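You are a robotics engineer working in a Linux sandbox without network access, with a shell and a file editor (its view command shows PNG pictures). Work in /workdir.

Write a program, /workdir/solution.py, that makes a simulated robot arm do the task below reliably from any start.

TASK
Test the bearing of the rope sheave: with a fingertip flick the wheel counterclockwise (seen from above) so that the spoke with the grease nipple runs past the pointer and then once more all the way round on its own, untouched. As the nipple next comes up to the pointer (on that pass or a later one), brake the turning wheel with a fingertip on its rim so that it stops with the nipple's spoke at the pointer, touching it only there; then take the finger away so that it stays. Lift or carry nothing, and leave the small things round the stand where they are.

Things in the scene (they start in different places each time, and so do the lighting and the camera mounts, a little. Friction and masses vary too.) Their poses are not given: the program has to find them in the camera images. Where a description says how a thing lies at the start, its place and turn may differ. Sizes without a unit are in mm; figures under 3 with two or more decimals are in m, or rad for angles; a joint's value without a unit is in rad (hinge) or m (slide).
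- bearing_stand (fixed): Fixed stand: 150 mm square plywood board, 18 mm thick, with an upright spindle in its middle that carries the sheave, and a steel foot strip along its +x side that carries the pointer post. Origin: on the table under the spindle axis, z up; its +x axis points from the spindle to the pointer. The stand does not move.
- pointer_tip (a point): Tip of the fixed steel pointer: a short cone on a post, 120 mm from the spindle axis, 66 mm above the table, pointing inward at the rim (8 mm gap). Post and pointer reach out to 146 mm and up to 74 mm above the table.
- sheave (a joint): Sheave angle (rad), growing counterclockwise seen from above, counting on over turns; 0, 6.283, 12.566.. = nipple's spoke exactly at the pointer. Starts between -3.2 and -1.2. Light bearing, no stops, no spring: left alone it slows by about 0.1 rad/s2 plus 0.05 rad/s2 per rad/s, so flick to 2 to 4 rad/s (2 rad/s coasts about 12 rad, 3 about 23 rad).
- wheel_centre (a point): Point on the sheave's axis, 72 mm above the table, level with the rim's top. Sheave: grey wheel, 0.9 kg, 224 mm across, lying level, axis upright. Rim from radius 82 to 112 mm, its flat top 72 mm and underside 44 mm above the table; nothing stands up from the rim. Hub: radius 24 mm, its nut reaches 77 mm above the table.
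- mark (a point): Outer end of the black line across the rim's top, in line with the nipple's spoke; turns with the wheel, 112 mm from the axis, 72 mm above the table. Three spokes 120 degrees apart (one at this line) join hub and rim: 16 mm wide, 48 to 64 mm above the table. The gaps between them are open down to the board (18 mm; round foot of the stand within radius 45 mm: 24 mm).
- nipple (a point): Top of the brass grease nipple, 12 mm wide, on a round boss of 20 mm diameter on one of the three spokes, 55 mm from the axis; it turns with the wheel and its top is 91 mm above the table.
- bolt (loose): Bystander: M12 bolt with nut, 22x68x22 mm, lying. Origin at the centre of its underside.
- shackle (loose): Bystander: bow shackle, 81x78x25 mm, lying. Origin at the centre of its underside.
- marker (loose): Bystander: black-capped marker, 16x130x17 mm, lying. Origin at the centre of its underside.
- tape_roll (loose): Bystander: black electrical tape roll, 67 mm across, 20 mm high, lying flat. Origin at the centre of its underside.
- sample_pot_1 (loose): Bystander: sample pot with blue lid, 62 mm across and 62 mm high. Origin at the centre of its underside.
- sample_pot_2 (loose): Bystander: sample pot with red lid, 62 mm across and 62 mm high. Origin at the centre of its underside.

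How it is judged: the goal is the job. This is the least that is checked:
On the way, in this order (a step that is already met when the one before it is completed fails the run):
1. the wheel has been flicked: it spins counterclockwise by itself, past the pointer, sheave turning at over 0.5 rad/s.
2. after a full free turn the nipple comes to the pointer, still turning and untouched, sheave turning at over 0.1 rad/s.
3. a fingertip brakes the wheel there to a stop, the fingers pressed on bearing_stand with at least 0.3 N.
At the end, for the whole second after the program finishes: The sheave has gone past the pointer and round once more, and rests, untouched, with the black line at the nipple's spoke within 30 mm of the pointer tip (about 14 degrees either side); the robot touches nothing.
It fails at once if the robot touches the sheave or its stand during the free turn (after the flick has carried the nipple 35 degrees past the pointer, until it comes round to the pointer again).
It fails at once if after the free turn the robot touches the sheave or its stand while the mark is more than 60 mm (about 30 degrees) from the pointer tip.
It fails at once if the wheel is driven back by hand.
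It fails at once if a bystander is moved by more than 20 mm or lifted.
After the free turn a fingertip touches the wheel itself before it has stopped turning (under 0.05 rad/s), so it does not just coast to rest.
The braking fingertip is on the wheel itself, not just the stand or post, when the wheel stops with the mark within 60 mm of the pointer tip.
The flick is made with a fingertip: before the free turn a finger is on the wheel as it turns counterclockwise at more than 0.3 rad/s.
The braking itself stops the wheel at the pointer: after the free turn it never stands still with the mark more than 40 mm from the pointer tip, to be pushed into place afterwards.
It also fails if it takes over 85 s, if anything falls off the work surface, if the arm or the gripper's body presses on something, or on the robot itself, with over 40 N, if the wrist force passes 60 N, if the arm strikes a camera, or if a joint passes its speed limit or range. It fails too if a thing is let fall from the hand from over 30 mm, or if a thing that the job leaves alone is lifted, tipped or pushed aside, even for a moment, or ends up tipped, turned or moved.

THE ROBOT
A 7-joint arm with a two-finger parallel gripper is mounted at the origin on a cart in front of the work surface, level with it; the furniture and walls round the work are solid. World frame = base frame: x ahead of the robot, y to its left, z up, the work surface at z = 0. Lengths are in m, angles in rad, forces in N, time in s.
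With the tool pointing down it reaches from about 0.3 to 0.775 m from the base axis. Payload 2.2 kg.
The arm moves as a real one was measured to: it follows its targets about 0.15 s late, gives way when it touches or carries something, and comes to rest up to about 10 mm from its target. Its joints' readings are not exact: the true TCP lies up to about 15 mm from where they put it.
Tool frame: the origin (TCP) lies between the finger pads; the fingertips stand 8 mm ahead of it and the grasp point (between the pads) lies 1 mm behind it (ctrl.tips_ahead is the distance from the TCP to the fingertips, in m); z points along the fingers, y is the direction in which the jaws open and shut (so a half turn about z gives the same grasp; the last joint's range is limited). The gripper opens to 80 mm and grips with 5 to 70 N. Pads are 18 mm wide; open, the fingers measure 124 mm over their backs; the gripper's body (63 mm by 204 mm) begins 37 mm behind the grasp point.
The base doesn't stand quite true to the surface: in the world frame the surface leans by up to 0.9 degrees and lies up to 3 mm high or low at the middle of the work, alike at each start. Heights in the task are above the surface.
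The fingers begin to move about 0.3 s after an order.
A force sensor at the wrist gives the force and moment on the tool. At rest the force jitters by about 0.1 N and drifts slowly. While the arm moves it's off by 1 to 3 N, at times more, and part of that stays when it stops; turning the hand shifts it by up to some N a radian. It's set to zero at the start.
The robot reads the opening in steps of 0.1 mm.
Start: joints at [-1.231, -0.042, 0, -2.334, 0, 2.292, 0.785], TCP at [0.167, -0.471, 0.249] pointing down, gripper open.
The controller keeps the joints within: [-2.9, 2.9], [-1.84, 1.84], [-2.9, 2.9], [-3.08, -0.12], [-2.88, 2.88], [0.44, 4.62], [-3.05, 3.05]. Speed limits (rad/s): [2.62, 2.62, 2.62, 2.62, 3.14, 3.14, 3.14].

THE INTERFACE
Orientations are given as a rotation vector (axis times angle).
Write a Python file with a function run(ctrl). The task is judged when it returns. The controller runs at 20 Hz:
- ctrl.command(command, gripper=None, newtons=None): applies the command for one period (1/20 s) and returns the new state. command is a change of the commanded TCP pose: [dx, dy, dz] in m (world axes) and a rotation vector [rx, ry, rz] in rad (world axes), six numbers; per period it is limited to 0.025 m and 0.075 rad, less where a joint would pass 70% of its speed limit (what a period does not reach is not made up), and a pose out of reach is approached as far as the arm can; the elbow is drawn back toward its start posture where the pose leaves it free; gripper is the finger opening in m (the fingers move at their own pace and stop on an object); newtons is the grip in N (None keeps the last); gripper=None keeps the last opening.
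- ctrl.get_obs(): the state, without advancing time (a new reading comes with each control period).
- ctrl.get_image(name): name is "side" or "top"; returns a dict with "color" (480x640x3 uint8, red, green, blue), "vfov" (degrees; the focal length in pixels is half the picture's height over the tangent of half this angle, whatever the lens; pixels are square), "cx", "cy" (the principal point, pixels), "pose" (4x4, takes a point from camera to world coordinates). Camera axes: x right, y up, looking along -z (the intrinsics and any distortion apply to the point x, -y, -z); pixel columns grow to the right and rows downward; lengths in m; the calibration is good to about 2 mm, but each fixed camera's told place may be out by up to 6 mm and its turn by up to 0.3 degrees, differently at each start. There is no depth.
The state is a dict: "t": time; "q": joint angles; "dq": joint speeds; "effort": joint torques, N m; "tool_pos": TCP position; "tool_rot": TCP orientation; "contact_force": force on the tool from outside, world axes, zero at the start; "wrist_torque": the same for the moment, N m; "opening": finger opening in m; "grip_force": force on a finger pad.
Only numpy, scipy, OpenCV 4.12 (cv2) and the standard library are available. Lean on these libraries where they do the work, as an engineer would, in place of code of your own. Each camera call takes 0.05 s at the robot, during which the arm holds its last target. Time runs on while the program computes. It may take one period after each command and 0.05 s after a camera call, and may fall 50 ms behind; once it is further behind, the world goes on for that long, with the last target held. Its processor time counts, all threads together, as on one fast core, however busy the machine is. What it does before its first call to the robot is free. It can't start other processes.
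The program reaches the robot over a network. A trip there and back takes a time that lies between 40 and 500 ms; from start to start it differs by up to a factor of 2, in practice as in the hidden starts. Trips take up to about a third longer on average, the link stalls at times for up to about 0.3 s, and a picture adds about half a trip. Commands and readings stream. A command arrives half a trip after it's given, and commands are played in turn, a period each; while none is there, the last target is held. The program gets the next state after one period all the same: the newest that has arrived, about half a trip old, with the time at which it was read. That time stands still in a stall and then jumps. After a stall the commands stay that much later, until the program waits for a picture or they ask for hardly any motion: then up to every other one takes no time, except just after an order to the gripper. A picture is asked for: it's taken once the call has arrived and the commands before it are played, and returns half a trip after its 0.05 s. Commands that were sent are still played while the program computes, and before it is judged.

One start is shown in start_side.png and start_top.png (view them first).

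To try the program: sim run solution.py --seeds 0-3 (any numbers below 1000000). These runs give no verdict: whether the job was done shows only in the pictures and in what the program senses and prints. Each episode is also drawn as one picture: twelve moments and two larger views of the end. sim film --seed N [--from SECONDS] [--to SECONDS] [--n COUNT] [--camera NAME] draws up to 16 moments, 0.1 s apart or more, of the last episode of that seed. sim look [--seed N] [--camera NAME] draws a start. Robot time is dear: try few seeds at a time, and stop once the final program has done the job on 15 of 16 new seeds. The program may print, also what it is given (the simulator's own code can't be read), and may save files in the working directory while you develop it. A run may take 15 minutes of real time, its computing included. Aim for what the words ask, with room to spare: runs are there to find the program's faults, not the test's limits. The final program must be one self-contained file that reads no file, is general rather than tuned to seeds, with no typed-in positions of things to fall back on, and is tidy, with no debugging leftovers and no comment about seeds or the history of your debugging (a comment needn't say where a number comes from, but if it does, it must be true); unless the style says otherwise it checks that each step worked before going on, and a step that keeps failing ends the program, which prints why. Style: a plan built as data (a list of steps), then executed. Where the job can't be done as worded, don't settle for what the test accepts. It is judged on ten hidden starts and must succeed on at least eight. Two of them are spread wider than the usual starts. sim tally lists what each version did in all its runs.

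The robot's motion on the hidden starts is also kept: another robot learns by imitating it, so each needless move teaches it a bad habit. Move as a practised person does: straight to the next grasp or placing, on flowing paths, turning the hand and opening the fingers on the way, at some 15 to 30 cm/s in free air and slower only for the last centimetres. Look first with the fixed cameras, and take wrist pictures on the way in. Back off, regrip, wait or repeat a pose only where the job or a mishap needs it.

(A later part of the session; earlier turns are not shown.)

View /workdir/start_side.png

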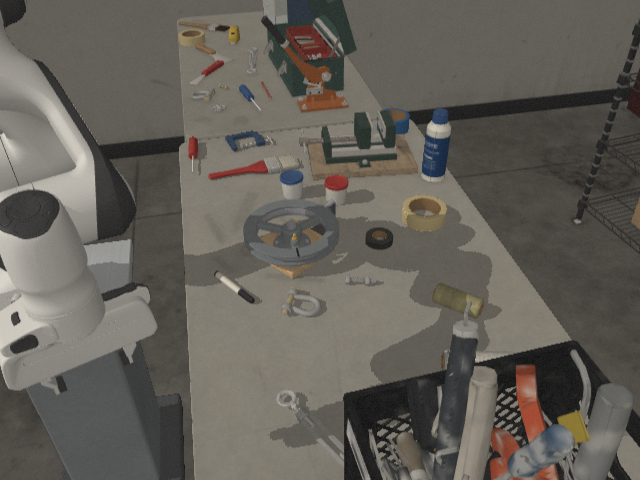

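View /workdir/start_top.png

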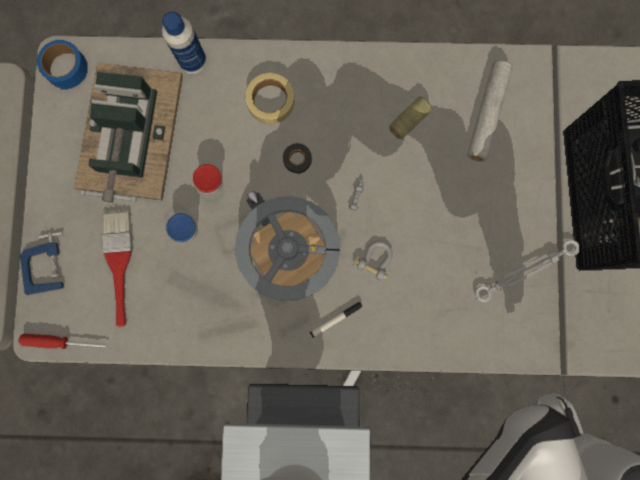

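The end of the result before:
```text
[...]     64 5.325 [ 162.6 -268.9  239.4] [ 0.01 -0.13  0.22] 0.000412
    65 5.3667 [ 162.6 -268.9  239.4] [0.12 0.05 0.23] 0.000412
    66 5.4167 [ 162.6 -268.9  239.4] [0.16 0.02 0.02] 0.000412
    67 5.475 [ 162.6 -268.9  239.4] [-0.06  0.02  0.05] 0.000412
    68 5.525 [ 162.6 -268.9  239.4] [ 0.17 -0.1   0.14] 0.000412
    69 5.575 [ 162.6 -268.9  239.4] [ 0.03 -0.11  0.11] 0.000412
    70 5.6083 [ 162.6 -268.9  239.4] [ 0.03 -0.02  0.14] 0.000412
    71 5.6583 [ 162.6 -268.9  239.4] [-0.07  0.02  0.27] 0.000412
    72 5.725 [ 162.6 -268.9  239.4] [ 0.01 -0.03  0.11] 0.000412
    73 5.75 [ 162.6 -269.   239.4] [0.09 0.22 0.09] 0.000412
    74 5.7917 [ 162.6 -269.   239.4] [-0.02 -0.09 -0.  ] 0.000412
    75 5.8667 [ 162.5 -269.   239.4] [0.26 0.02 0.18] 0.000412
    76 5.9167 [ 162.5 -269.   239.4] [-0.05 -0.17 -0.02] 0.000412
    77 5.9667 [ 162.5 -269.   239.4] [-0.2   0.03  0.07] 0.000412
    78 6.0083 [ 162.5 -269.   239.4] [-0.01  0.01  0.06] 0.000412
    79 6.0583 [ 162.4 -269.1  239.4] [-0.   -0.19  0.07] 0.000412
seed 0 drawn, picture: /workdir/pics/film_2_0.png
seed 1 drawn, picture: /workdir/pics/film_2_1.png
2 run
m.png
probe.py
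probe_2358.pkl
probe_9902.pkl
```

```bash
cd /workdir; cat > dev/v.py <<'E'
import numpy as np, cv2, pickle
def project(im,P):
    T=im['pose']; c=(P-T[:3,3])@T[:3,:3]
    f=240/np.tan(np.radians(im['vfov'])/2)
    return im['cx']+f*c[...,0]/-c[...,2], im['cy']-f*c[...,1]/-c[...,2]
def sample(im,P,img=None):
    u,v=project(im,P)
    return cv2.remap(im['color'] if img is None else img,u.astype('f'),v.astype('f'),cv2.INTER_CUBIC,borderMode=cv2.BORDER_REPLICATE)
def plane(im,xs,ys,z):
    X,Y=np.meshgrid(xs,ys,indexing='ij'); return sample(im,np.dstack([X,Y,X*0+z]))
def find(im):
    s=0.002; xs=np.arange(0.2,0.9,s); ys=np.arange(-0.45,0.45,s)
    I=cv2.GaussianBlur(plane(im,xs,ys,0.072).astype('f'),(0,0),0.8)
    gx=cv2.Sobel(I,-1,0,1)/8; gy=cv2.Sobel(I,-1,1,0)/8
    a=(gx*gx-gy*gy).sum(2); b=(2*gx*gy).sum(2); n=(gx*gx+gy*gy).sum(2)+9
    k=np.arange(-60,61)*s; X,Y=np.meshgrid(k,k,indexing='ij'); R=np.hypot(X,Y); A=np.arctan2(Y,X)
    w=np.exp(-.5*((R-.112)/.002)**2)+np.exp(-.5*((R-.082)/.002)**2); w/=w.sum()
    S=cv2.filter2D(a/n,-1,w*np.cos(2*A))+cv2.filter2D(b/n,-1,w*np.sin(2*A))
    i,j=np.unravel_index(S.argmax(),S.shape)
    S2=S.copy(); S2[max(i-20,0):i+20,max(j-20,0):j+20]=0
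    return np.array([xs[i],ys[j]]),S.max(),S2.max()
if __name__=='__main__':
    D=pickle.load(open('dev/probe_2358.pkl','rb')); out=[]
    for i in range(5,17):
        im=dict(D['top']); im['color']=cv2.imread(f'pics/look_{i}.png')[...,::-1].copy()
        c,s,s2=find(im); print(c,s,s2)
        R,A=np.meshgrid(np.arange(0.17,0.02,-0.001),np.radians(np.arange(180,-180,-0.5)),indexing='ij')
        out.append(sample(im,np.dstack([c[0]+R*np.cos(A),c[1]+R*np.sin(A),R*0+.072]))[...,::-1])
    cv2.imwrite('dev/m.png',cv2.resize(np.hstack([np.vstack(out[:6]),np.vstack(out[6:])]),None,fx=1.3,fy=1.3))
E
python3 dev/v.py
```

View /workdir/dev/m.png

```text
[0.512 0.06 ] 0.7324121 0.3348637
[ 0.516 -0.036] 0.8105322 0.2971781
[ 0.614 -0.188] 0.78801864 0.29857147
[ 0.576 -0.014] 0.72883594 0.28622502
[ 0.562 -0.008] 0.7507893 0.28703892
[ 0.54  -0.062] 0.7875913 0.2998003
[ 0.6   -0.104] 0.71331304 0.26870686
[0.562 0.168] 0.701277 0.29139555
[0.514 0.084] 0.79485816 0.27768365
[0.618 0.014] 0.6991284 0.30766493
[ 0.572 -0.032] 0.74320453 0.2599498
[ 0.53  -0.096] 0.7496372 0.26010758
```

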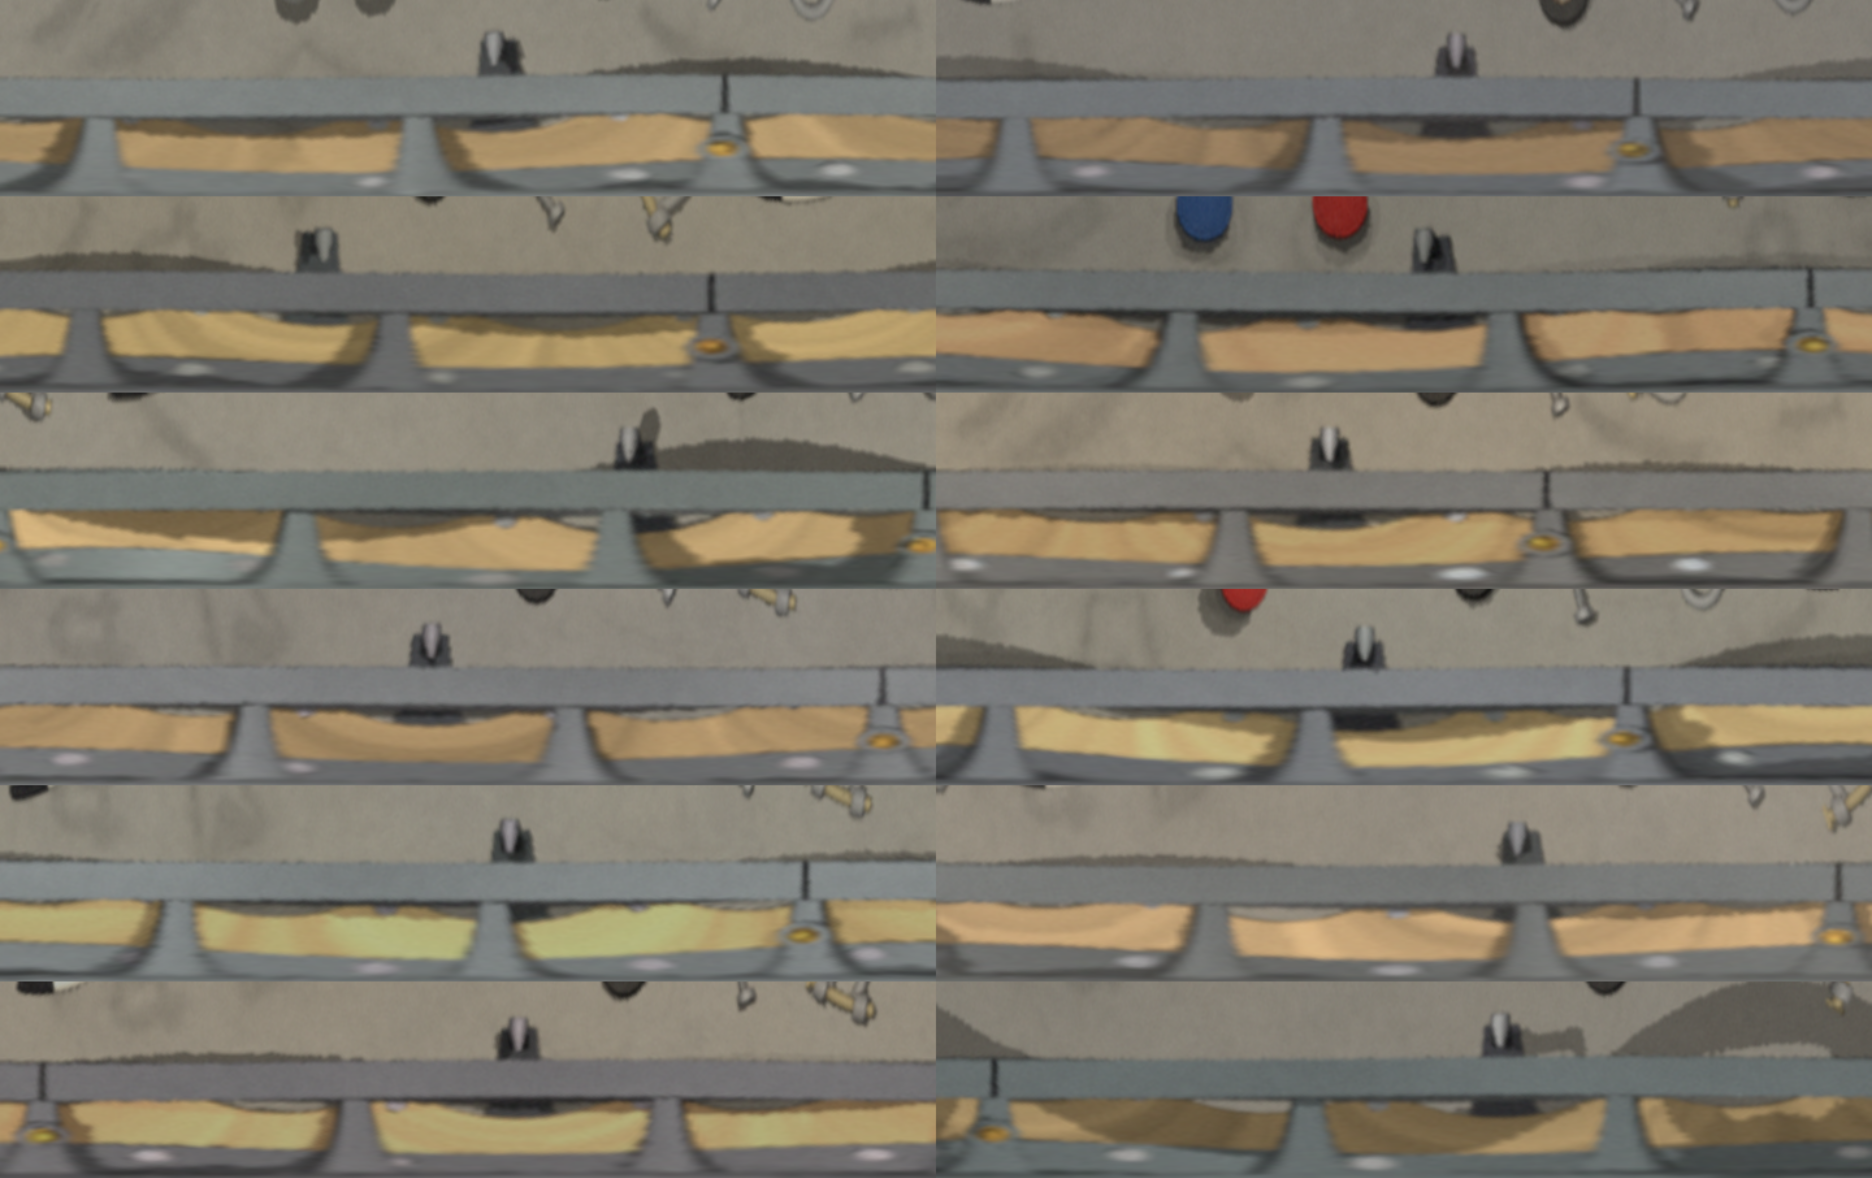

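```bash
cd /workdir; cat > dev/wrap.py <<'E'

# ---- development logging ----
import pickle as _pk
_run = run
class _Log:
    def __init__(s,c): s.c=c; s.L=[]; s.tips_ahead=c.tips_ahead
    def get_obs(s): return s.c.get_obs()
    def command(s,d,gripper=None,newtons=None):
        o=s.c.command(d,gripper=gripper,newtons=newtons); s.L.append(('c',np.array(d),o)); return o
    def get_image(s,n):
        a=s.c.get_obs(); im=s.c.get_image(n); s.L.append(('i',n,im,a,s.c.get_obs())); return im
def run(ctrl):
    l=_Log(ctrl)
    try: _run(l)
    finally:
        if POST: l.get_image('top'); l.get_image('side')
        import os
        k=len(os.listdir('/workdir/dev/logs'))
        name='/workdir/dev/logs/%03d_%04d.pkl'%(k,int(l.L[0][2]['color'].sum()%9973))
        _pk.dump(l.L,open(name,'wb')); print('log',name)
POST=False
E
mkdir -p dev/logs
cat > dev/exp1.py <<'E'
import numpy as np, cv2
from scipy.spatial.transform import Rotation as Rot
from scipy.ndimage import gaussian_filter1d as gf
E
sed -n '2,/^if __name__/p' dev/v.py | head -n -1 >> dev/exp1.py
cat >> dev/exp1.py <<'E'
def run(ctrl):
    im=ctrl.get_image('top'); c,_,_=find(im); print(c)
    o=ctrl.get_obs(); S={'p':o['tool_pos'].copy(),'R':Rot.from_rotvec(o['tool_rot'])}
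    def go(p,R=None,**k):
        R=S['R'] if R is None else R
        o=ctrl.command(np.r_[p-S['p'],(R*S['R'].inv()).as_rotvec()],**k); S['p']=np.array(p);S['R']=R; return o
    az=np.arctan2(c[1],c[0]); r=0.098
    def rim(a,z): return np.r_[c+r*np.array([np.cos(az+np.pi+a),np.sin(az+np.pi+a)]),z]
    R1=Rot.from_euler('z',az)*Rot.from_euler('x',np.pi); R0=S['R']; dR=(R1*R0.inv()).as_rotvec()
    a0=-0.4
    P0=S['p'].copy(); P3=rim(a0,0.105); P2=P3+[0,0,.09]; P1=(P0+P2)/2
    u=np.linspace(0,1,400)[:,None]; B=(1-u)**3*P0+3*u*(1-u)**2*P1+3*u*u*(1-u)*P2+u**3*P3
    s=np.r_[0,np.cumsum(np.linalg.norm(np.diff(B,axis=0),axis=1))]
    x=0;v=0
    while x<s[-1]:
        v=min(v+0.6*.05,0.28,np.sqrt(0.015**2+2*0.3*(s[-1]-x))); x=min(x+v*.05,s[-1])
        f=min(1,x/s[-1]/.9); f=f*f*(3-2*f)
        o=go(np.array([np.interp(x,s,B[:,k]) for k in range(3)]),Rot.from_rotvec(dR*f)*R0,gripper=0.0,newtons=40)
    F=[]
    for i in range(90):
        o=go(S['p']-[0,0,0.015*.05]); F.append(o['contact_force'][2])
        if i>10 and F[-1]-np.median(F[-10:])>2.5: break
    zc=o['tool_pos'][2]; zcmd=S['p'][2]; print('contact',zc,zcmd)
    for i in range(12): o=go(S['p'])
    print('pressed',o['tool_pos'],o['contact_force'],S['p'])
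    ctrl.get_image('top');ctrl.get_image('side')
    a=a0; w=0; z=zcmd
    W=[.25,.5,.75,1,1.25,1.5,1.75,2,2.25,2.5,2.5,2.5,2,1,.3]
    DZ=[0]*9+[.006,.010,.008,.002,0,0]
    for w,dz in zip(W,DZ):
        a+=w*.05; z+=dz; go(rim(a,z))
    for i in range(10): o=go(S['p'])
    t0=o['t']
    for i in range(16): ctrl.get_image('top' if i%4 else 'side')
    go(S['p'])
    h=ctrl.get_obs()['tool_pos'][2]-zc; print('gap',h)
    for i in range(3): go(S['p']-[0,0,(h+0.006)/3])
    for i in range(20): go(S['p'])
    ctrl.get_image('top')
    for i in range(10): go(S['p']+[0,0,0.001+i*0.001])
    for i in range(10): go(S['p'])
    ctrl.get_image('top');ctrl.get_image('top')
E
cat dev/exp1.py dev/wrap.py > dev/try.py; sim run dev/try.py --seeds 0-1
cat > dev/show.py <<'E'
import pickle,sys,numpy as np
np.set_printoptions(suppress=True,linewidth=200,precision=1,floatmode='fixed')
L=pickle.load(open(sys.argv[1],'rb')); p=L[0][3]['tool_pos'].copy(); lo=int(sys.argv[2]); hi=int(sys.argv[3]) if len(sys.argv)>3 else 9999
for i,e in enumerate(L):
    if e[0]=='c':
        p=p+e[1][:3]; o=e[2]
        if lo<=i<hi: print(i,'%.3f'%o['t'],p*1000,o['tool_pos']*1000,o['contact_force'])
    elif lo<=i<hi: print(i,e[1],'%.3f %.3f'%(e[3]['t'],e[4]['t']))
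E
```

```text
seed 0: ran (19.77 s)
  peaks (forces smoothed over 0.04 s; joint_speed as a share of its limit): {'wrist_N': 32.87, 'joint_speed': 0.24}
  printed:
    [0.512 0.06 ]
    contact 0.0865288946241577 0.07649999999999997
    pressed [0.41259694 0.08734859 0.08632461] [-8.11786311  0.49725612 18.30492697] [0.41790767 0.0873977  0.0765    ]
    gap 0.01702039153207617
    log /workdir/dev/logs/001_4431.pkl
seed 1: ran (18.23 s)
  peaks (forces smoothed over 0.04 s; joint_speed as a share of its limit): {'wrist_N': 34.57, 'joint_speed': 0.23}
  printed:
    [ 0.482 -0.052]
    contact 0.0865367182473923 0.07649999999999997
    pressed [ 0.39145156 -0.00358147  0.0864648 ] [-4.66244746  2.84897606 13.36129511] [ 0.39635019 -0.00437533  0.0765    ]
    gap 0.017138764545778798
    log /workdir/dev/logs/000_4994.pkl
seed 0 drawn, picture: /workdir/pics/film_4_0.png
seed 1 drawn, picture: /workdir/pics/film_4_1.png
2 run
```

```bash
cd /workdir; python3 dev/show.py dev/logs/001_4431.pkl 45; python3 dev/show.py dev/logs/000_4994.pkl 85 170
```

View /workdir/pics/film_4_0.png

```text
45 2.517 [396.1  39.0 161.9] [340.2 -76.6 202.0] [-1.9 -1.0 -0.0]
46 2.567 [400.2  48.1 157.0] [344.2 -65.2 199.8] [-1.1 -1.0  1.0]
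47 2.642 [403.9  56.3 151.8] [350.5 -47.4 195.7] [-1.2 -0.5 -0.4]
48 2.692 [407.2  63.5 146.6] [355.3 -35.2 192.8] [-1.8 -0.2 -0.3]
49 2.758 [410.0  69.8 141.1] [362.1 -19.0 188.7] [ 0.4  1.7 -1.6]
50 2.792 [412.4  75.1 135.6] [365.6 -10.9 186.6] [-0.3  0.1 -1.3]
51 2.842 [414.3  79.4 130.1] [370.9   1.4 183.1] [-1.1 -0.5  0.6]
52 2.892 [415.7  82.5 124.7] [376.1  13.5 179.2] [-0.9 -1.7  1.0]
53 2.958 [416.7  84.8 119.7] [382.4  28.5 173.4] [-1.3  0.3  1.0]
54 2.983 [417.4  86.2 115.1] [384.7  33.6 171.1] [-0.7 -1.3  0.8]
55 3.017 [417.7  86.9 111.2] [387.5  40.0 167.9] [-1.8 -2.3  1.8]
56 3.067 [417.9  87.3 108.1] [391.5  48.7 162.9] [-0.9  1.0  0.5]
57 3.158 [417.9  87.4 105.8] [398.0  61.9 152.9] [-1.4  0.0 -0.6]
58 3.183 [417.9  87.4 105.0] [399.6  64.9 150.1] [-0.9 -0.4 -0.5]
59 3.217 [417.9  87.4 104.2] [401.4  68.6 146.3] [-1.2 -1.2  0.7]
60 3.267 [417.9  87.4 103.5] [403.8  73.3 140.6] [-0.3 -0.2  0.7]
61 3.342 [417.9  87.4 102.7] [406.7  79.3 132.1] [-0.6 -0.9 -0.6]
62 3.392 [417.9  87.4 102.0] [408.0  82.2 126.6] [-1.4 -0.2  0.3]
63 3.442 [417.9  87.4 101.2] [409.1  84.0 121.4] [-1.0  0.0  0.4]
64 3.492 [417.9  87.4 100.5] [409.9  85.0 116.6] [-0.7  0.6 -0.8]
65 3.542 [417.9  87.4  99.7] [410.6  85.2 112.3] [-0.5 -0.4 -1.7]
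66 3.567 [417.9  87.4  99.0] [410.8  85.2 110.5] [-0.9 -1.3 -0.7]
67 3.600 [417.9  87.4  98.2] [411.2  85.1 108.4] [-1.5 -0.2 -1.5]
68 3.650 [417.9  87.4  97.5] [411.7  84.9 106.1] [-1.3 -0.6 -1.0]
69 3.750 [417.9  87.4  96.7] [412.6  84.7 104.0] [-0.9 -0.4 -0.6]
70 3.758 [417.9  87.4  96.0] [412.7  84.8 103.9] [-0.8 -0.5 -0.2]
71 3.808 [417.9  87.4  95.2] [412.9  84.8 103.6] [-0.9 -0.6 -0.4]
72 3.900 [417.9  87.4  94.5] [413.0  85.2 103.5] [-0.9 -0.6 -0.3]
73 3.950 [417.9  87.4  93.7] [413.0  85.3 103.3] [-1.1 -0.2 -0.1]
74 3.950 [417.9  87.4  93.0] [413.0  85.3 103.3] [-1.1 -0.2 -0.1]
75 3.992 [417.9  87.4  92.2] [413.0  85.4 103.0] [-1.1  0.0  0.2]
76 4.042 [417.9  87.4  91.5] [413.0  85.4 102.6] [-1.0 -0.3  0.3]
77 4.158 [417.9  87.4  90.7] [412.9  85.3 100.9] [-0.9 -1.2 -0.1]
78 4.208 [417.9  87.4  90.0] [412.8  85.3 100.0] [-0.7 -0.5  0.2]
79 4.242 [417.9  87.4  89.2] [412.8  85.2  99.4] [-0.8 -0.6  0.3]
80 4.267 [417.9  87.4  88.5] [412.7  85.2  99.0] [-0.7 -0.7  0.2]
81 4.317 [417.9  87.4  87.7] [412.7  85.2  98.1] [-0.8 -0.3 -0.1]
82 4.408 [417.9  87.4  87.0] [412.6  85.2  96.6] [-1.2 -0.0 -0.0]
83 4.458 [417.9  87.4  86.2] [412.5  85.2  95.9] [-0.7 -0.2 -0.3]
84 4.508 [417.9  87.4  85.5] [412.5  85.2  95.1] [-0.8 -0.5 -0.2]
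85 4.533 [417.9  87.4  84.7] [412.5  85.2  94.8] [-0.8 -0.1 -0.3]
86 4.575 [417.9  87.4  84.0] [412.4  85.2  94.2] [-1.0 -0.3 -0.2]
87 4.642 [417.9  87.4  83.2] [412.4  85.2  93.2] [-0.7 -0.4 -0.0]
88 4.692 [417.9  87.4  82.5] [412.3  85.2  92.5] [-1.3 -0.8  0.1]
89 4.750 [417.9  87.4  81.7] [412.3  85.2  91.7] [-1.2 -0.8  0.4]
90 4.800 [417.9  87.4  81.0] [412.2  85.2  91.0] [-1.1 -0.5 -0.3]
91 4.867 [417.9  87.4  80.2] [412.2  85.2  90.0] [-0.9 -0.6  0.1]
92 4.917 [417.9  87.4  79.5] [412.2  85.2  89.2] [-0.8 -0.3  0.1]
93 4.933 [417.9  87.4  78.7] [412.2  85.2  89.0] [-0.7  0.0  0.1]
94 4.983 [417.9  87.4  78.0] [412.2  85.2  88.3] [-0.7 -0.4  0.1]
95 5.050 [417.9  87.4  77.2] [412.3  85.2  87.3] [-1.1 -0.6 -0.1]
96 5.100 [417.9  87.4  76.5] [412.3  85.2  86.5] [-4.0 -0.3  7.6]
97 5.142 [417.9  87.4  76.5] [412.3  85.5  86.5] [-5.4 -0.4  7.8]
98 5.192 [417.9  87.4  76.5] [412.4  86.1  86.6] [-2.9 -0.4  4.9]
99 5.250 [417.9  87.4  76.5] [412.4  86.4  86.6] [-3.3 -0.3  5.4]
100 5.300 [417.9  87.4  76.5] [412.4  86.4  86.5] [-4.2  0.1  8.1]
101 5.308 [417.9  87.4  76.5] [412.4  86.4  86.5] [-4.6 -0.0  8.7]
102 5.358 [417.9  87.4  76.5] [412.4  86.4  86.4] [-5.6  0.3 11.7]
103 5.458 [417.9  87.4  76.5] [412.5  86.8  86.4] [-6.4  0.1 13.4]
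104 5.508 [417.9  87.4  76.5] [412.5  86.9  86.4] [-6.7  0.2 14.5]
105 5.558 [417.9  87.4  76.5] [412.5  87.0  86.4] [-7.0  0.4 16.1]
106 5.592 [417.9  87.4  76.5] [412.5  87.1  86.3] [-7.8  0.5 16.8]
107 5.642 [417.9  87.4  76.5] [412.6  87.2  86.3] [-8.1  0.5 17.8]
108 5.717 [417.9  87.4  76.5] [412.6  87.3  86.3] [-8.1  0.5 18.3]
109 top 5.717 6.175
110 side 6.175 6.600
111 6.650 [417.6  86.2  76.5] [412.6  87.4  86.3] [-8.5  0.7 18.1]
112 6.700 [417.0  83.9  76.5] [412.6  87.4  86.3] [-8.4  0.8 18.3]
113 6.750 [416.1  80.3  76.5] [412.6  87.4  86.3] [-8.3  0.9 18.5]
114 6.800 [415.2  75.5  76.5] [412.6  87.4  86.3] [-8.4  0.8 18.4]
115 6.850 [414.5  69.4  76.5] [412.6  87.4  86.3] [-8.3  0.7 18.3]
116 6.850 [414.0  62.1  76.5] [412.6  87.4  86.3] [-8.3  0.7 18.3]
117 6.900 [414.2  53.5  76.5] [412.6  87.4  86.3] [-8.6  0.6 18.4]
118 6.983 [415.4  43.8  76.5] [412.7  87.3  86.3] [-10.6   1.7  19.9]
119 7.033 [417.8  33.0  76.5] [412.6  86.9  86.3] [-10.4   2.0  20.0]
120 7.100 [421.9  21.5  82.5] [412.2  85.5  86.3] [-10.3   3.9  20.9]
121 7.150 [427.4  10.5  92.5] [411.8  83.1  86.3] [-10.2   4.9  22.0]
122 7.200 [434.2   0.4 100.5] [411.3  79.4  86.3] [-10.9   4.3  20.9]
123 7.242 [440.6  -7.1 102.5] [410.7  75.1  86.4] [-11.0   5.0  20.2]
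124 7.292 [444.0 -10.6 102.5] [410.1  68.3  86.4] [-11.5   3.5  19.4]
125 7.333 [445.1 -11.6 102.5] [409.9  61.3  86.4] [-10.3   2.7  19.2]
126 7.375 [445.1 -11.6 102.5] [410.2  53.2  86.5] [-9.9  2.5 18.0]
127 7.425 [445.1 -11.6 102.5] [411.6  42.0  86.6] [-6.2  2.1  8.3]
128 7.475 [445.1 -11.6 102.5] [414.4  29.5  87.5] [-3.0  1.0 -0.9]
129 7.525 [445.1 -11.6 102.5] [419.2  17.1  89.6] [-1.4 -0.5 -1.0]
130 7.550 [445.1 -11.6 102.5] [422.2  11.4  91.1] [-0.6 -0.9 -1.2]
131 7.600 [445.1 -11.6 102.5] [429.2   1.3  94.9] [-1.2 -0.9 -1.1]
132 7.683 [445.1 -11.6 102.5] [439.7 -11.1 101.4] [-1.4 -2.2  1.0]
133 7.758 [445.1 -11.6 102.5] [444.6 -15.6 104.7] [-0.2 -1.5  1.1]
134 7.808 [445.1 -11.6 102.5] [445.4 -15.6 105.4] [-0.0 -0.2  0.2]
135 7.842 [445.1 -11.6 102.5] [445.3 -15.4 105.3] [-0.9 -0.3  0.3]
136 side 7.842 8.317
137 top 8.317 8.775
138 top 8.775 9.208
139 top 9.208 9.650
140 side 9.650 10.058
141 top 10.058 10.458
142 top 10.458 10.850
143 top 10.850 11.350
144 side 11.350 11.767
145 top 11.767 12.158
146 top 12.158 12.617
147 top 12.617 13.058
148 side 13.058 13.475
149 top 13.475 13.875
150 top 13.875 14.292
151 top 14.292 14.742
152 14.800 [445.1 -11.6 102.5] [444.2 -14.1 103.5] [-1.0 -0.5  0.0]
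153 14.850 [445.1 -11.6  94.8] [444.2 -14.1 103.6] [-1.0 -0.6  0.2]
154 14.875 [445.1 -11.6  87.2] [444.2 -14.1 103.5] [-1.0 -0.4  0.1]
155 14.925 [445.1 -11.6  79.5] [444.2 -14.1 103.6] [-0.9 -0.5  0.1]
156 15.000 [445.1 -11.6  79.5] [444.2 -14.1 103.6] [-1.0 -0.5  0.0]
157 15.050 [445.1 -11.6  79.5] [444.2 -14.1 103.6] [-0.9 -0.5  0.2]
158 15.100 [445.1 -11.6  79.5] [444.2 -14.1 103.6] [-0.8 -0.3  0.2]
159 15.150 [445.1 -11.6  79.5] [444.2 -14.1 103.4] [-1.0 -0.3  0.7]
160 15.150 [445.1 -11.6  79.5] [444.2 -14.1 103.4] [-1.0 -0.3  0.7]
161 15.183 [445.1 -11.6  79.5] [443.9 -14.0 102.9] [-0.6 -0.0  1.1]
162 15.233 [445.1 -11.6  79.5] [442.6 -13.8 100.4] [-0.1 -0.2  0.9]
163 15.342 [445.1 -11.6  79.5] [438.1 -12.9  89.6] [-2.1 -0.6 -1.2]
164 15.383 [445.1 -11.6  79.5] [438.0 -13.0  86.4] [-32.7 -18.6  78.0]
165 15.433 [445.1 -11.6  79.5] [440.1 -15.4  87.7] [ 0.2 -1.7  1.1]
166 15.492 [445.1 -11.6  79.5] [440.5 -15.5  86.7] [-7.3 -6.1 22.6]
167 15.550 [445.1 -11.6  79.5] [441.1 -16.1  86.9] [-3.7 -4.1  8.0]
168 15.600 [445.1 -11.6  79.5] [441.1 -16.1  86.8] [-3.8 -3.7  9.2]
169 15.650 [445.1 -11.6  79.5] [441.1 -16.1  86.8] [-3.3 -3.8  7.8]
170 15.700 [445.1 -11.6  79.5] [441.1 -16.1  86.8] [-3.6 -3.5  8.1]
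171 15.742 [445.1 -11.6  79.5] [441.1 -16.1  86.9] [-3.6 -3.4  8.3]
172 15.792 [445.1 -11.6  79.5] [441.1 -16.1  86.8] [-3.6 -3.3  8.4]
173 15.825 [445.1 -11.6  79.5] [441.1 -16.1  86.8] [-3.6 -3.4  8.2]
174 15.858 [445.1 -11.6  79.5] [441.1 -16.1  86.8] [-3.7 -3.4  8.3]
175 15.908 [445.1 -11.6  79.5] [441.1 -16.1  86.8] [-3.6 -3.1  8.2]
176 top 15.908 16.400
177 16.492 [445.1 -11.6  80.5] [441.1 -16.1  86.8] [-3.5 -3.4  8.7]
178 16.558 [445.1 -11.6  82.5] [441.1 -16.1  86.8] [-3.6 -3.3  8.7]
179 16.608 [445.1 -11.6  85.5] [441.1 -16.1  86.8] [-3.5 -3.2  8.6]
180 16.658 [445.1 -11.6  89.5] [441.1 -16.1  86.8] [-3.5 -3.3  8.8]
181 16.692 [445.1 -11.6  94.5] [441.1 -16.1  86.8] [-3.6 -3.1  8.7]
182 16.708 [445.1 -11.6 100.5] [441.1 -16.1  86.8] [-3.4 -3.2  8.9]
183 16.758 [445.1 -11.6 107.5] [441.1 -16.1  86.8] [-3.6 -3.2  8.8]
184 16.850 [445.1 -11.6 115.5] [441.1 -16.1  86.8] [-3.5 -3.1  8.1]
185 16.908 [445.1 -11.6 124.5] [441.2 -16.1  86.9] [-3.5 -3.4  7.0]
186 16.958 [445.1 -11.6 134.5] [441.3 -16.2  87.0] [-3.2 -3.1  4.0]
187 16.983 [445.1 -11.6 134.5] [441.4 -16.1  87.0] [-2.2 -2.2  2.1]
188 17.025 [445.1 -11.6 134.5] [441.8 -15.8  87.2] [-1.6 -0.8  0.3]
189 17.075 [445.1 -11.6 134.5] [443.1 -14.8  88.0] [-0.9 -1.0 -0.1]
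190 17.150 [445.1 -11.6 134.5] [446.4 -13.4  91.2] [-1.3  0.5  0.0]
191 17.200 [445.1 -11.6 134.5] [448.5 -13.0  95.3] [-0.4 -0.9 -1.5]
192 17.250 [445.1 -11.6 134.5] [450.3 -13.0 101.2] [-1.0 -0.6 -0.5]
193 17.308 [445.1 -11.6 134.5] [451.9 -13.3 109.6] [-1.7 -0.4 -0.5]
194 17.358 [445.1 -11.6 134.5] [452.4 -13.7 117.2] [-1.4 -1.1 -0.3]
195 17.383 [445.1 -11.6 134.5] [452.5 -13.8 120.9] [-0.9 -1.1 -0.5]
196 17.433 [445.1 -11.6 134.5] [452.6 -14.0 127.5] [-1.2 -0.8 -0.0]
197 top 17.433 17.917
198 top 17.917 18.358
85 4.517 [396.4  -4.4  80.2] [390.7  -5.2  89.5] [0.6 0.7 0.2]
86 4.567 [396.4  -4.4  79.5] [390.7  -5.2  88.8] [0.5 0.7 0.1]
87 4.617 [396.4  -4.4  78.7] [390.7  -5.2  88.0] [0.4 0.6 0.2]
88 4.667 [396.4  -4.4  78.0] [390.8  -5.2  87.3] [ 0.4  0.3 -0.2]
89 4.708 [396.4  -4.4  77.2] [390.8  -5.2  86.7] [0.1 0.0 1.7]
90 4.758 [396.4  -4.4  76.5] [390.9  -4.9  86.5] [-2.9  1.6  8.6]
91 4.808 [396.4  -4.4  76.5] [391.1  -4.4  86.6] [-0.7  1.6  4.1]
92 4.867 [396.4  -4.4  76.5] [391.2  -4.1  86.6] [-1.6  1.8  5.9]
93 4.917 [396.4  -4.4  76.5] [391.2  -4.1  86.6] [-2.3  2.0  7.4]
94 4.950 [396.4  -4.4  76.5] [391.2  -4.1  86.5] [-2.9  1.9  8.5]
95 5.000 [396.4  -4.4  76.5] [391.3  -4.0  86.5] [-3.4  2.0  9.7]
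96 5.050 [396.4  -4.4  76.5] [391.3  -4.0  86.5] [-3.6  2.3 10.0]
97 5.108 [396.4  -4.4  76.5] [391.3  -3.9  86.5] [-3.5  2.4 10.4]
98 5.158 [396.4  -4.4  76.5] [391.4  -3.8  86.5] [-3.8  2.3 11.0]
99 5.200 [396.4  -4.4  76.5] [391.4  -3.7  86.5] [-4.0  2.6 11.4]
100 5.267 [396.4  -4.4  76.5] [391.4  -3.7  86.5] [-4.3  2.9 12.2]
101 5.317 [396.4  -4.4  76.5] [391.4  -3.6  86.5] [-4.5  2.7 13.1]
102 5.358 [396.4  -4.4  76.5] [391.5  -3.6  86.5] [-4.7  2.8 13.4]
103 top 5.358 5.758
104 side 5.758 6.133
105 6.200 [395.8  -5.4  76.5] [391.6  -3.2  86.4] [-6.1  3.4 17.2]
106 6.250 [394.6  -7.6  76.5] [391.6  -3.2  86.4] [-6.1  3.3 17.2]
107 6.283 [393.0 -10.9  76.5] [391.6  -3.2  86.4] [-6.1  3.3 17.0]
108 6.350 [391.1 -15.4  76.5] [391.6  -3.2  86.4] [-6.1  3.1 17.0]
109 6.400 [389.0 -21.2  76.5] [391.6  -3.2  86.4] [-6.1  3.2 17.2]
110 6.442 [386.9 -28.2  76.5] [391.6  -3.2  86.4] [-6.1  3.4 17.1]
111 6.492 [385.2 -36.6  76.5] [391.6  -3.3  86.4] [-7.6  3.9 18.5]
112 6.542 [384.2 -46.4  76.5] [391.5  -3.5  86.4] [-9.2  5.3 21.6]
113 6.592 [384.2 -57.4  76.5] [391.3  -3.9  86.4] [-8.9  5.9 21.8]
114 6.642 [385.6 -69.5  82.5] [390.7  -5.2  86.3] [-8.8  6.1 22.4]
115 6.683 [388.5 -81.4  92.5] [389.8  -7.1  86.3] [-8.7  5.8 21.8]
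116 6.733 [392.9 -92.9 100.5] [388.5 -10.6  86.3] [-9.5  5.8 24.2]
117 6.775 [ 397.5 -101.5  102.5] [387.0 -14.8  86.4] [-8.2  6.7 19.1]
118 6.825 [ 400.0 -105.7  102.5] [385.0 -21.5  86.4] [-9.0  6.5 19.6]
119 6.867 [ 400.8 -106.9  102.5] [383.4 -28.8  86.4] [-7.5  6.4 20.1]
120 6.917 [ 400.8 -106.9  102.5] [381.8 -39.4  86.6] [-9.1  5.2 14.4]
121 7.000 [ 400.8 -106.9  102.5] [381.4 -60.9  87.7] [-1.9  0.8 -1.2]
122 7.050 [ 400.8 -106.9  102.5] [384.2 -75.2  90.4] [ 0.1  0.8 -1.6]
123 7.100 [ 400.8 -106.9  102.5] [389.2 -89.0  94.5] [-0.8  0.5  0.5]
124 7.150 [ 400.8 -106.9  102.5] [ 394.1 -100.6   98.8] [0.1 0.9 0.7]
125 7.167 [ 400.8 -106.9  102.5] [ 395.5 -103.6  100.0] [-0.0 -0.2  0.4]
126 7.183 [ 400.8 -106.9  102.5] [ 396.8 -106.2  101.2] [-0.2 -1.3 -0.1]
127 7.233 [ 400.8 -106.9  102.5] [ 399.5 -111.0  103.6] [ 0.9 -2.3 -0.0]
128 7.333 [ 400.8 -106.9  102.5] [ 400.9 -111.4  104.6] [-0.4  0.5  0.2]
129 7.383 [ 400.8 -106.9  102.5] [ 400.7 -110.6  104.3] [-0.2  0.6  0.1]
130 side 7.383 7.783
131 top 7.783 8.183
132 top 8.183 8.567
133 top 8.567 8.958
134 side 8.958 9.308
135 top 9.308 9.675
136 top 9.675 10.050
137 top 10.050 10.400
138 side 10.400 10.775
139 top 10.775 11.167
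140 top 11.167 11.542
141 top 11.542 11.917
142 side 11.917 12.300
143 top 12.300 12.650
144 top 12.650 12.975
145 top 12.975 13.400
146 13.450 [ 400.8 -106.9  102.5] [ 400.5 -109.4  103.7] [0.3 0.4 0.1]
147 13.500 [ 400.8 -106.9   94.8] [ 400.5 -109.4  103.7] [0.2 0.6 0.1]
148 13.550 [ 400.8 -106.9   87.1] [ 400.5 -109.4  103.7] [0.2 0.6 0.0]
149 13.583 [ 400.8 -106.9   79.4] [ 400.5 -109.4  103.7] [0.0 0.5 0.2]
150 13.625 [ 400.8 -106.9   79.4] [ 400.5 -109.4  103.7] [0.4 0.7 0.2]
151 13.667 [ 400.8 -106.9   79.4] [ 400.5 -109.4  103.7] [0.3 0.6 0.2]
152 13.708 [ 400.8 -106.9   79.4] [ 400.5 -109.4  103.7] [0.2 0.6 0.1]
153 13.783 [ 400.8 -106.9   79.4] [ 400.2 -109.3  103.0] [0.6 0.1 1.0]
154 13.833 [ 400.8 -106.9   79.4] [ 399.1 -108.9  100.9] [1.5 0.1 0.4]
155 13.883 [ 400.8 -106.9   79.4] [ 397.1 -108.3   97.1] [ 1.0 -0.4  1.2]
156 13.917 [ 400.8 -106.9   79.4] [ 395.8 -107.8   93.8] [-0.2  0.5  0.9]
157 13.958 [ 400.8 -106.9   79.4] [ 394.4 -107.2   89.4] [-0.4  1.7  0.1]
158 14.042 [ 400.8 -106.9   79.4] [ 395.2 -109.6   87.7] [ 0.5 -1.4  1.2]
159 14.100 [ 400.8 -106.9   79.4] [ 395.5 -109.6   86.9] [-4.9 -4.2 17.3]
160 14.150 [ 400.8 -106.9   79.4] [ 395.8 -110.1   87.0] [-1.7 -2.1  6.6]
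161 14.192 [ 400.8 -106.9   79.4] [ 395.8 -110.1   87.0] [-3.6 -1.9  8.4]
162 14.242 [ 400.8 -106.9   79.4] [ 395.8 -110.1   87.0] [-4.0 -1.2  8.7]
163 14.275 [ 400.8 -106.9   79.4] [ 395.8 -110.1   87.0] [-3.4 -1.7  7.8]
164 14.325 [ 400.8 -106.9   79.4] [ 395.8 -110.1   87.0] [-3.4 -1.6  8.1]
165 14.400 [ 400.8 -106.9   79.4] [ 395.8 -110.1   87.0] [-3.7 -1.5  8.3]
166 14.442 [ 400.8 -106.9   79.4] [ 395.8 -110.1   87.0] [-3.6 -1.7  7.8]
167 14.492 [ 400.8 -106.9   79.4] [ 395.8 -110.1   87.0] [-3.5 -1.6  8.1]
168 14.517 [ 400.8 -106.9   79.4] [ 395.8 -110.1   87.0] [-3.7 -1.5  8.1]
169 14.567 [ 400.8 -106.9   79.4] [ 395.8 -110.1   87.0] [-3.8 -1.7  8.0]
```

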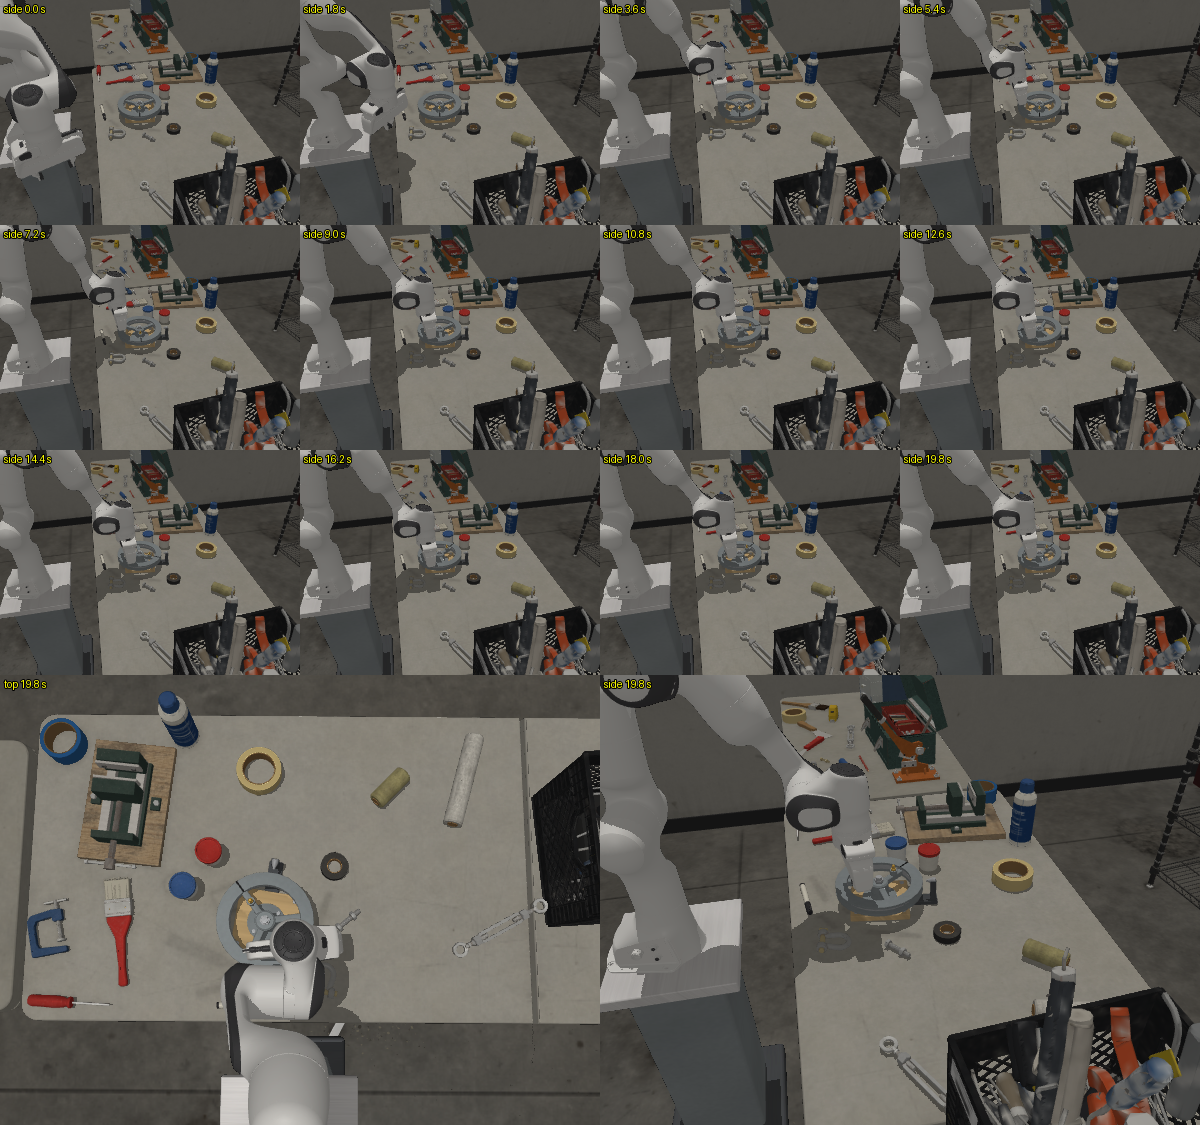

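```bash
cd /workdir; cat > dev/a1.py <<'E'
import pickle,sys,numpy as np,cv2
sys.path.insert(0,'dev'); from v import *
from scipy.spatial.transform import Rotation as Rot
cols=[];z=[]
for f in sys.argv[1:]:
    L=pickle.load(open(f,'rb')); I=[e for e in L if e[0]=='i']; c,_,_=find(I[0][2]); out=[]
    R,A=np.meshgrid(np.arange(0.125,0.04,-0.0015),np.radians(np.arange(180,-180,-0.5)),indexing='ij')
    for e in I:
        out.append(sample(e[2],np.dstack([c[0]+R*np.cos(A),c[1]+R*np.sin(A),R*0+.072]))[...,::-1])
    cols.append(np.vstack(out))
    for e in I[1:5]:
        o=e[4]; tip=o['tool_pos']+Rot.from_rotvec(o['tool_rot']).apply([0,0,.008])
        u,v=project(e[2],np.r_[c,.072]); u=int(u)-20*(e[1]=='side');v=int(v); k=cv2.resize(e[2]['color'][v-60:v+60,u-60:u+60,::-1],None,fx=4,fy=4,interpolation=cv2.INTER_CUBIC)
        a,b=project(e[2],tip); cv2.circle(k,(int((a-u+60.5)*4),int((b-v+60.5)*4)),3,(0,0,255),-1); z.append(k)
cv2.imwrite('dev/m.png',np.hstack(cols)); cv2.imwrite('dev/m2.png',np.vstack([np.hstack(z[i:i+4]) for i in range(0,len(z),4)]))
E
python3 dev/a1.py dev/logs/00[01]*
```

View /workdir/dev/m.png

View /workdir/dev/m2.png

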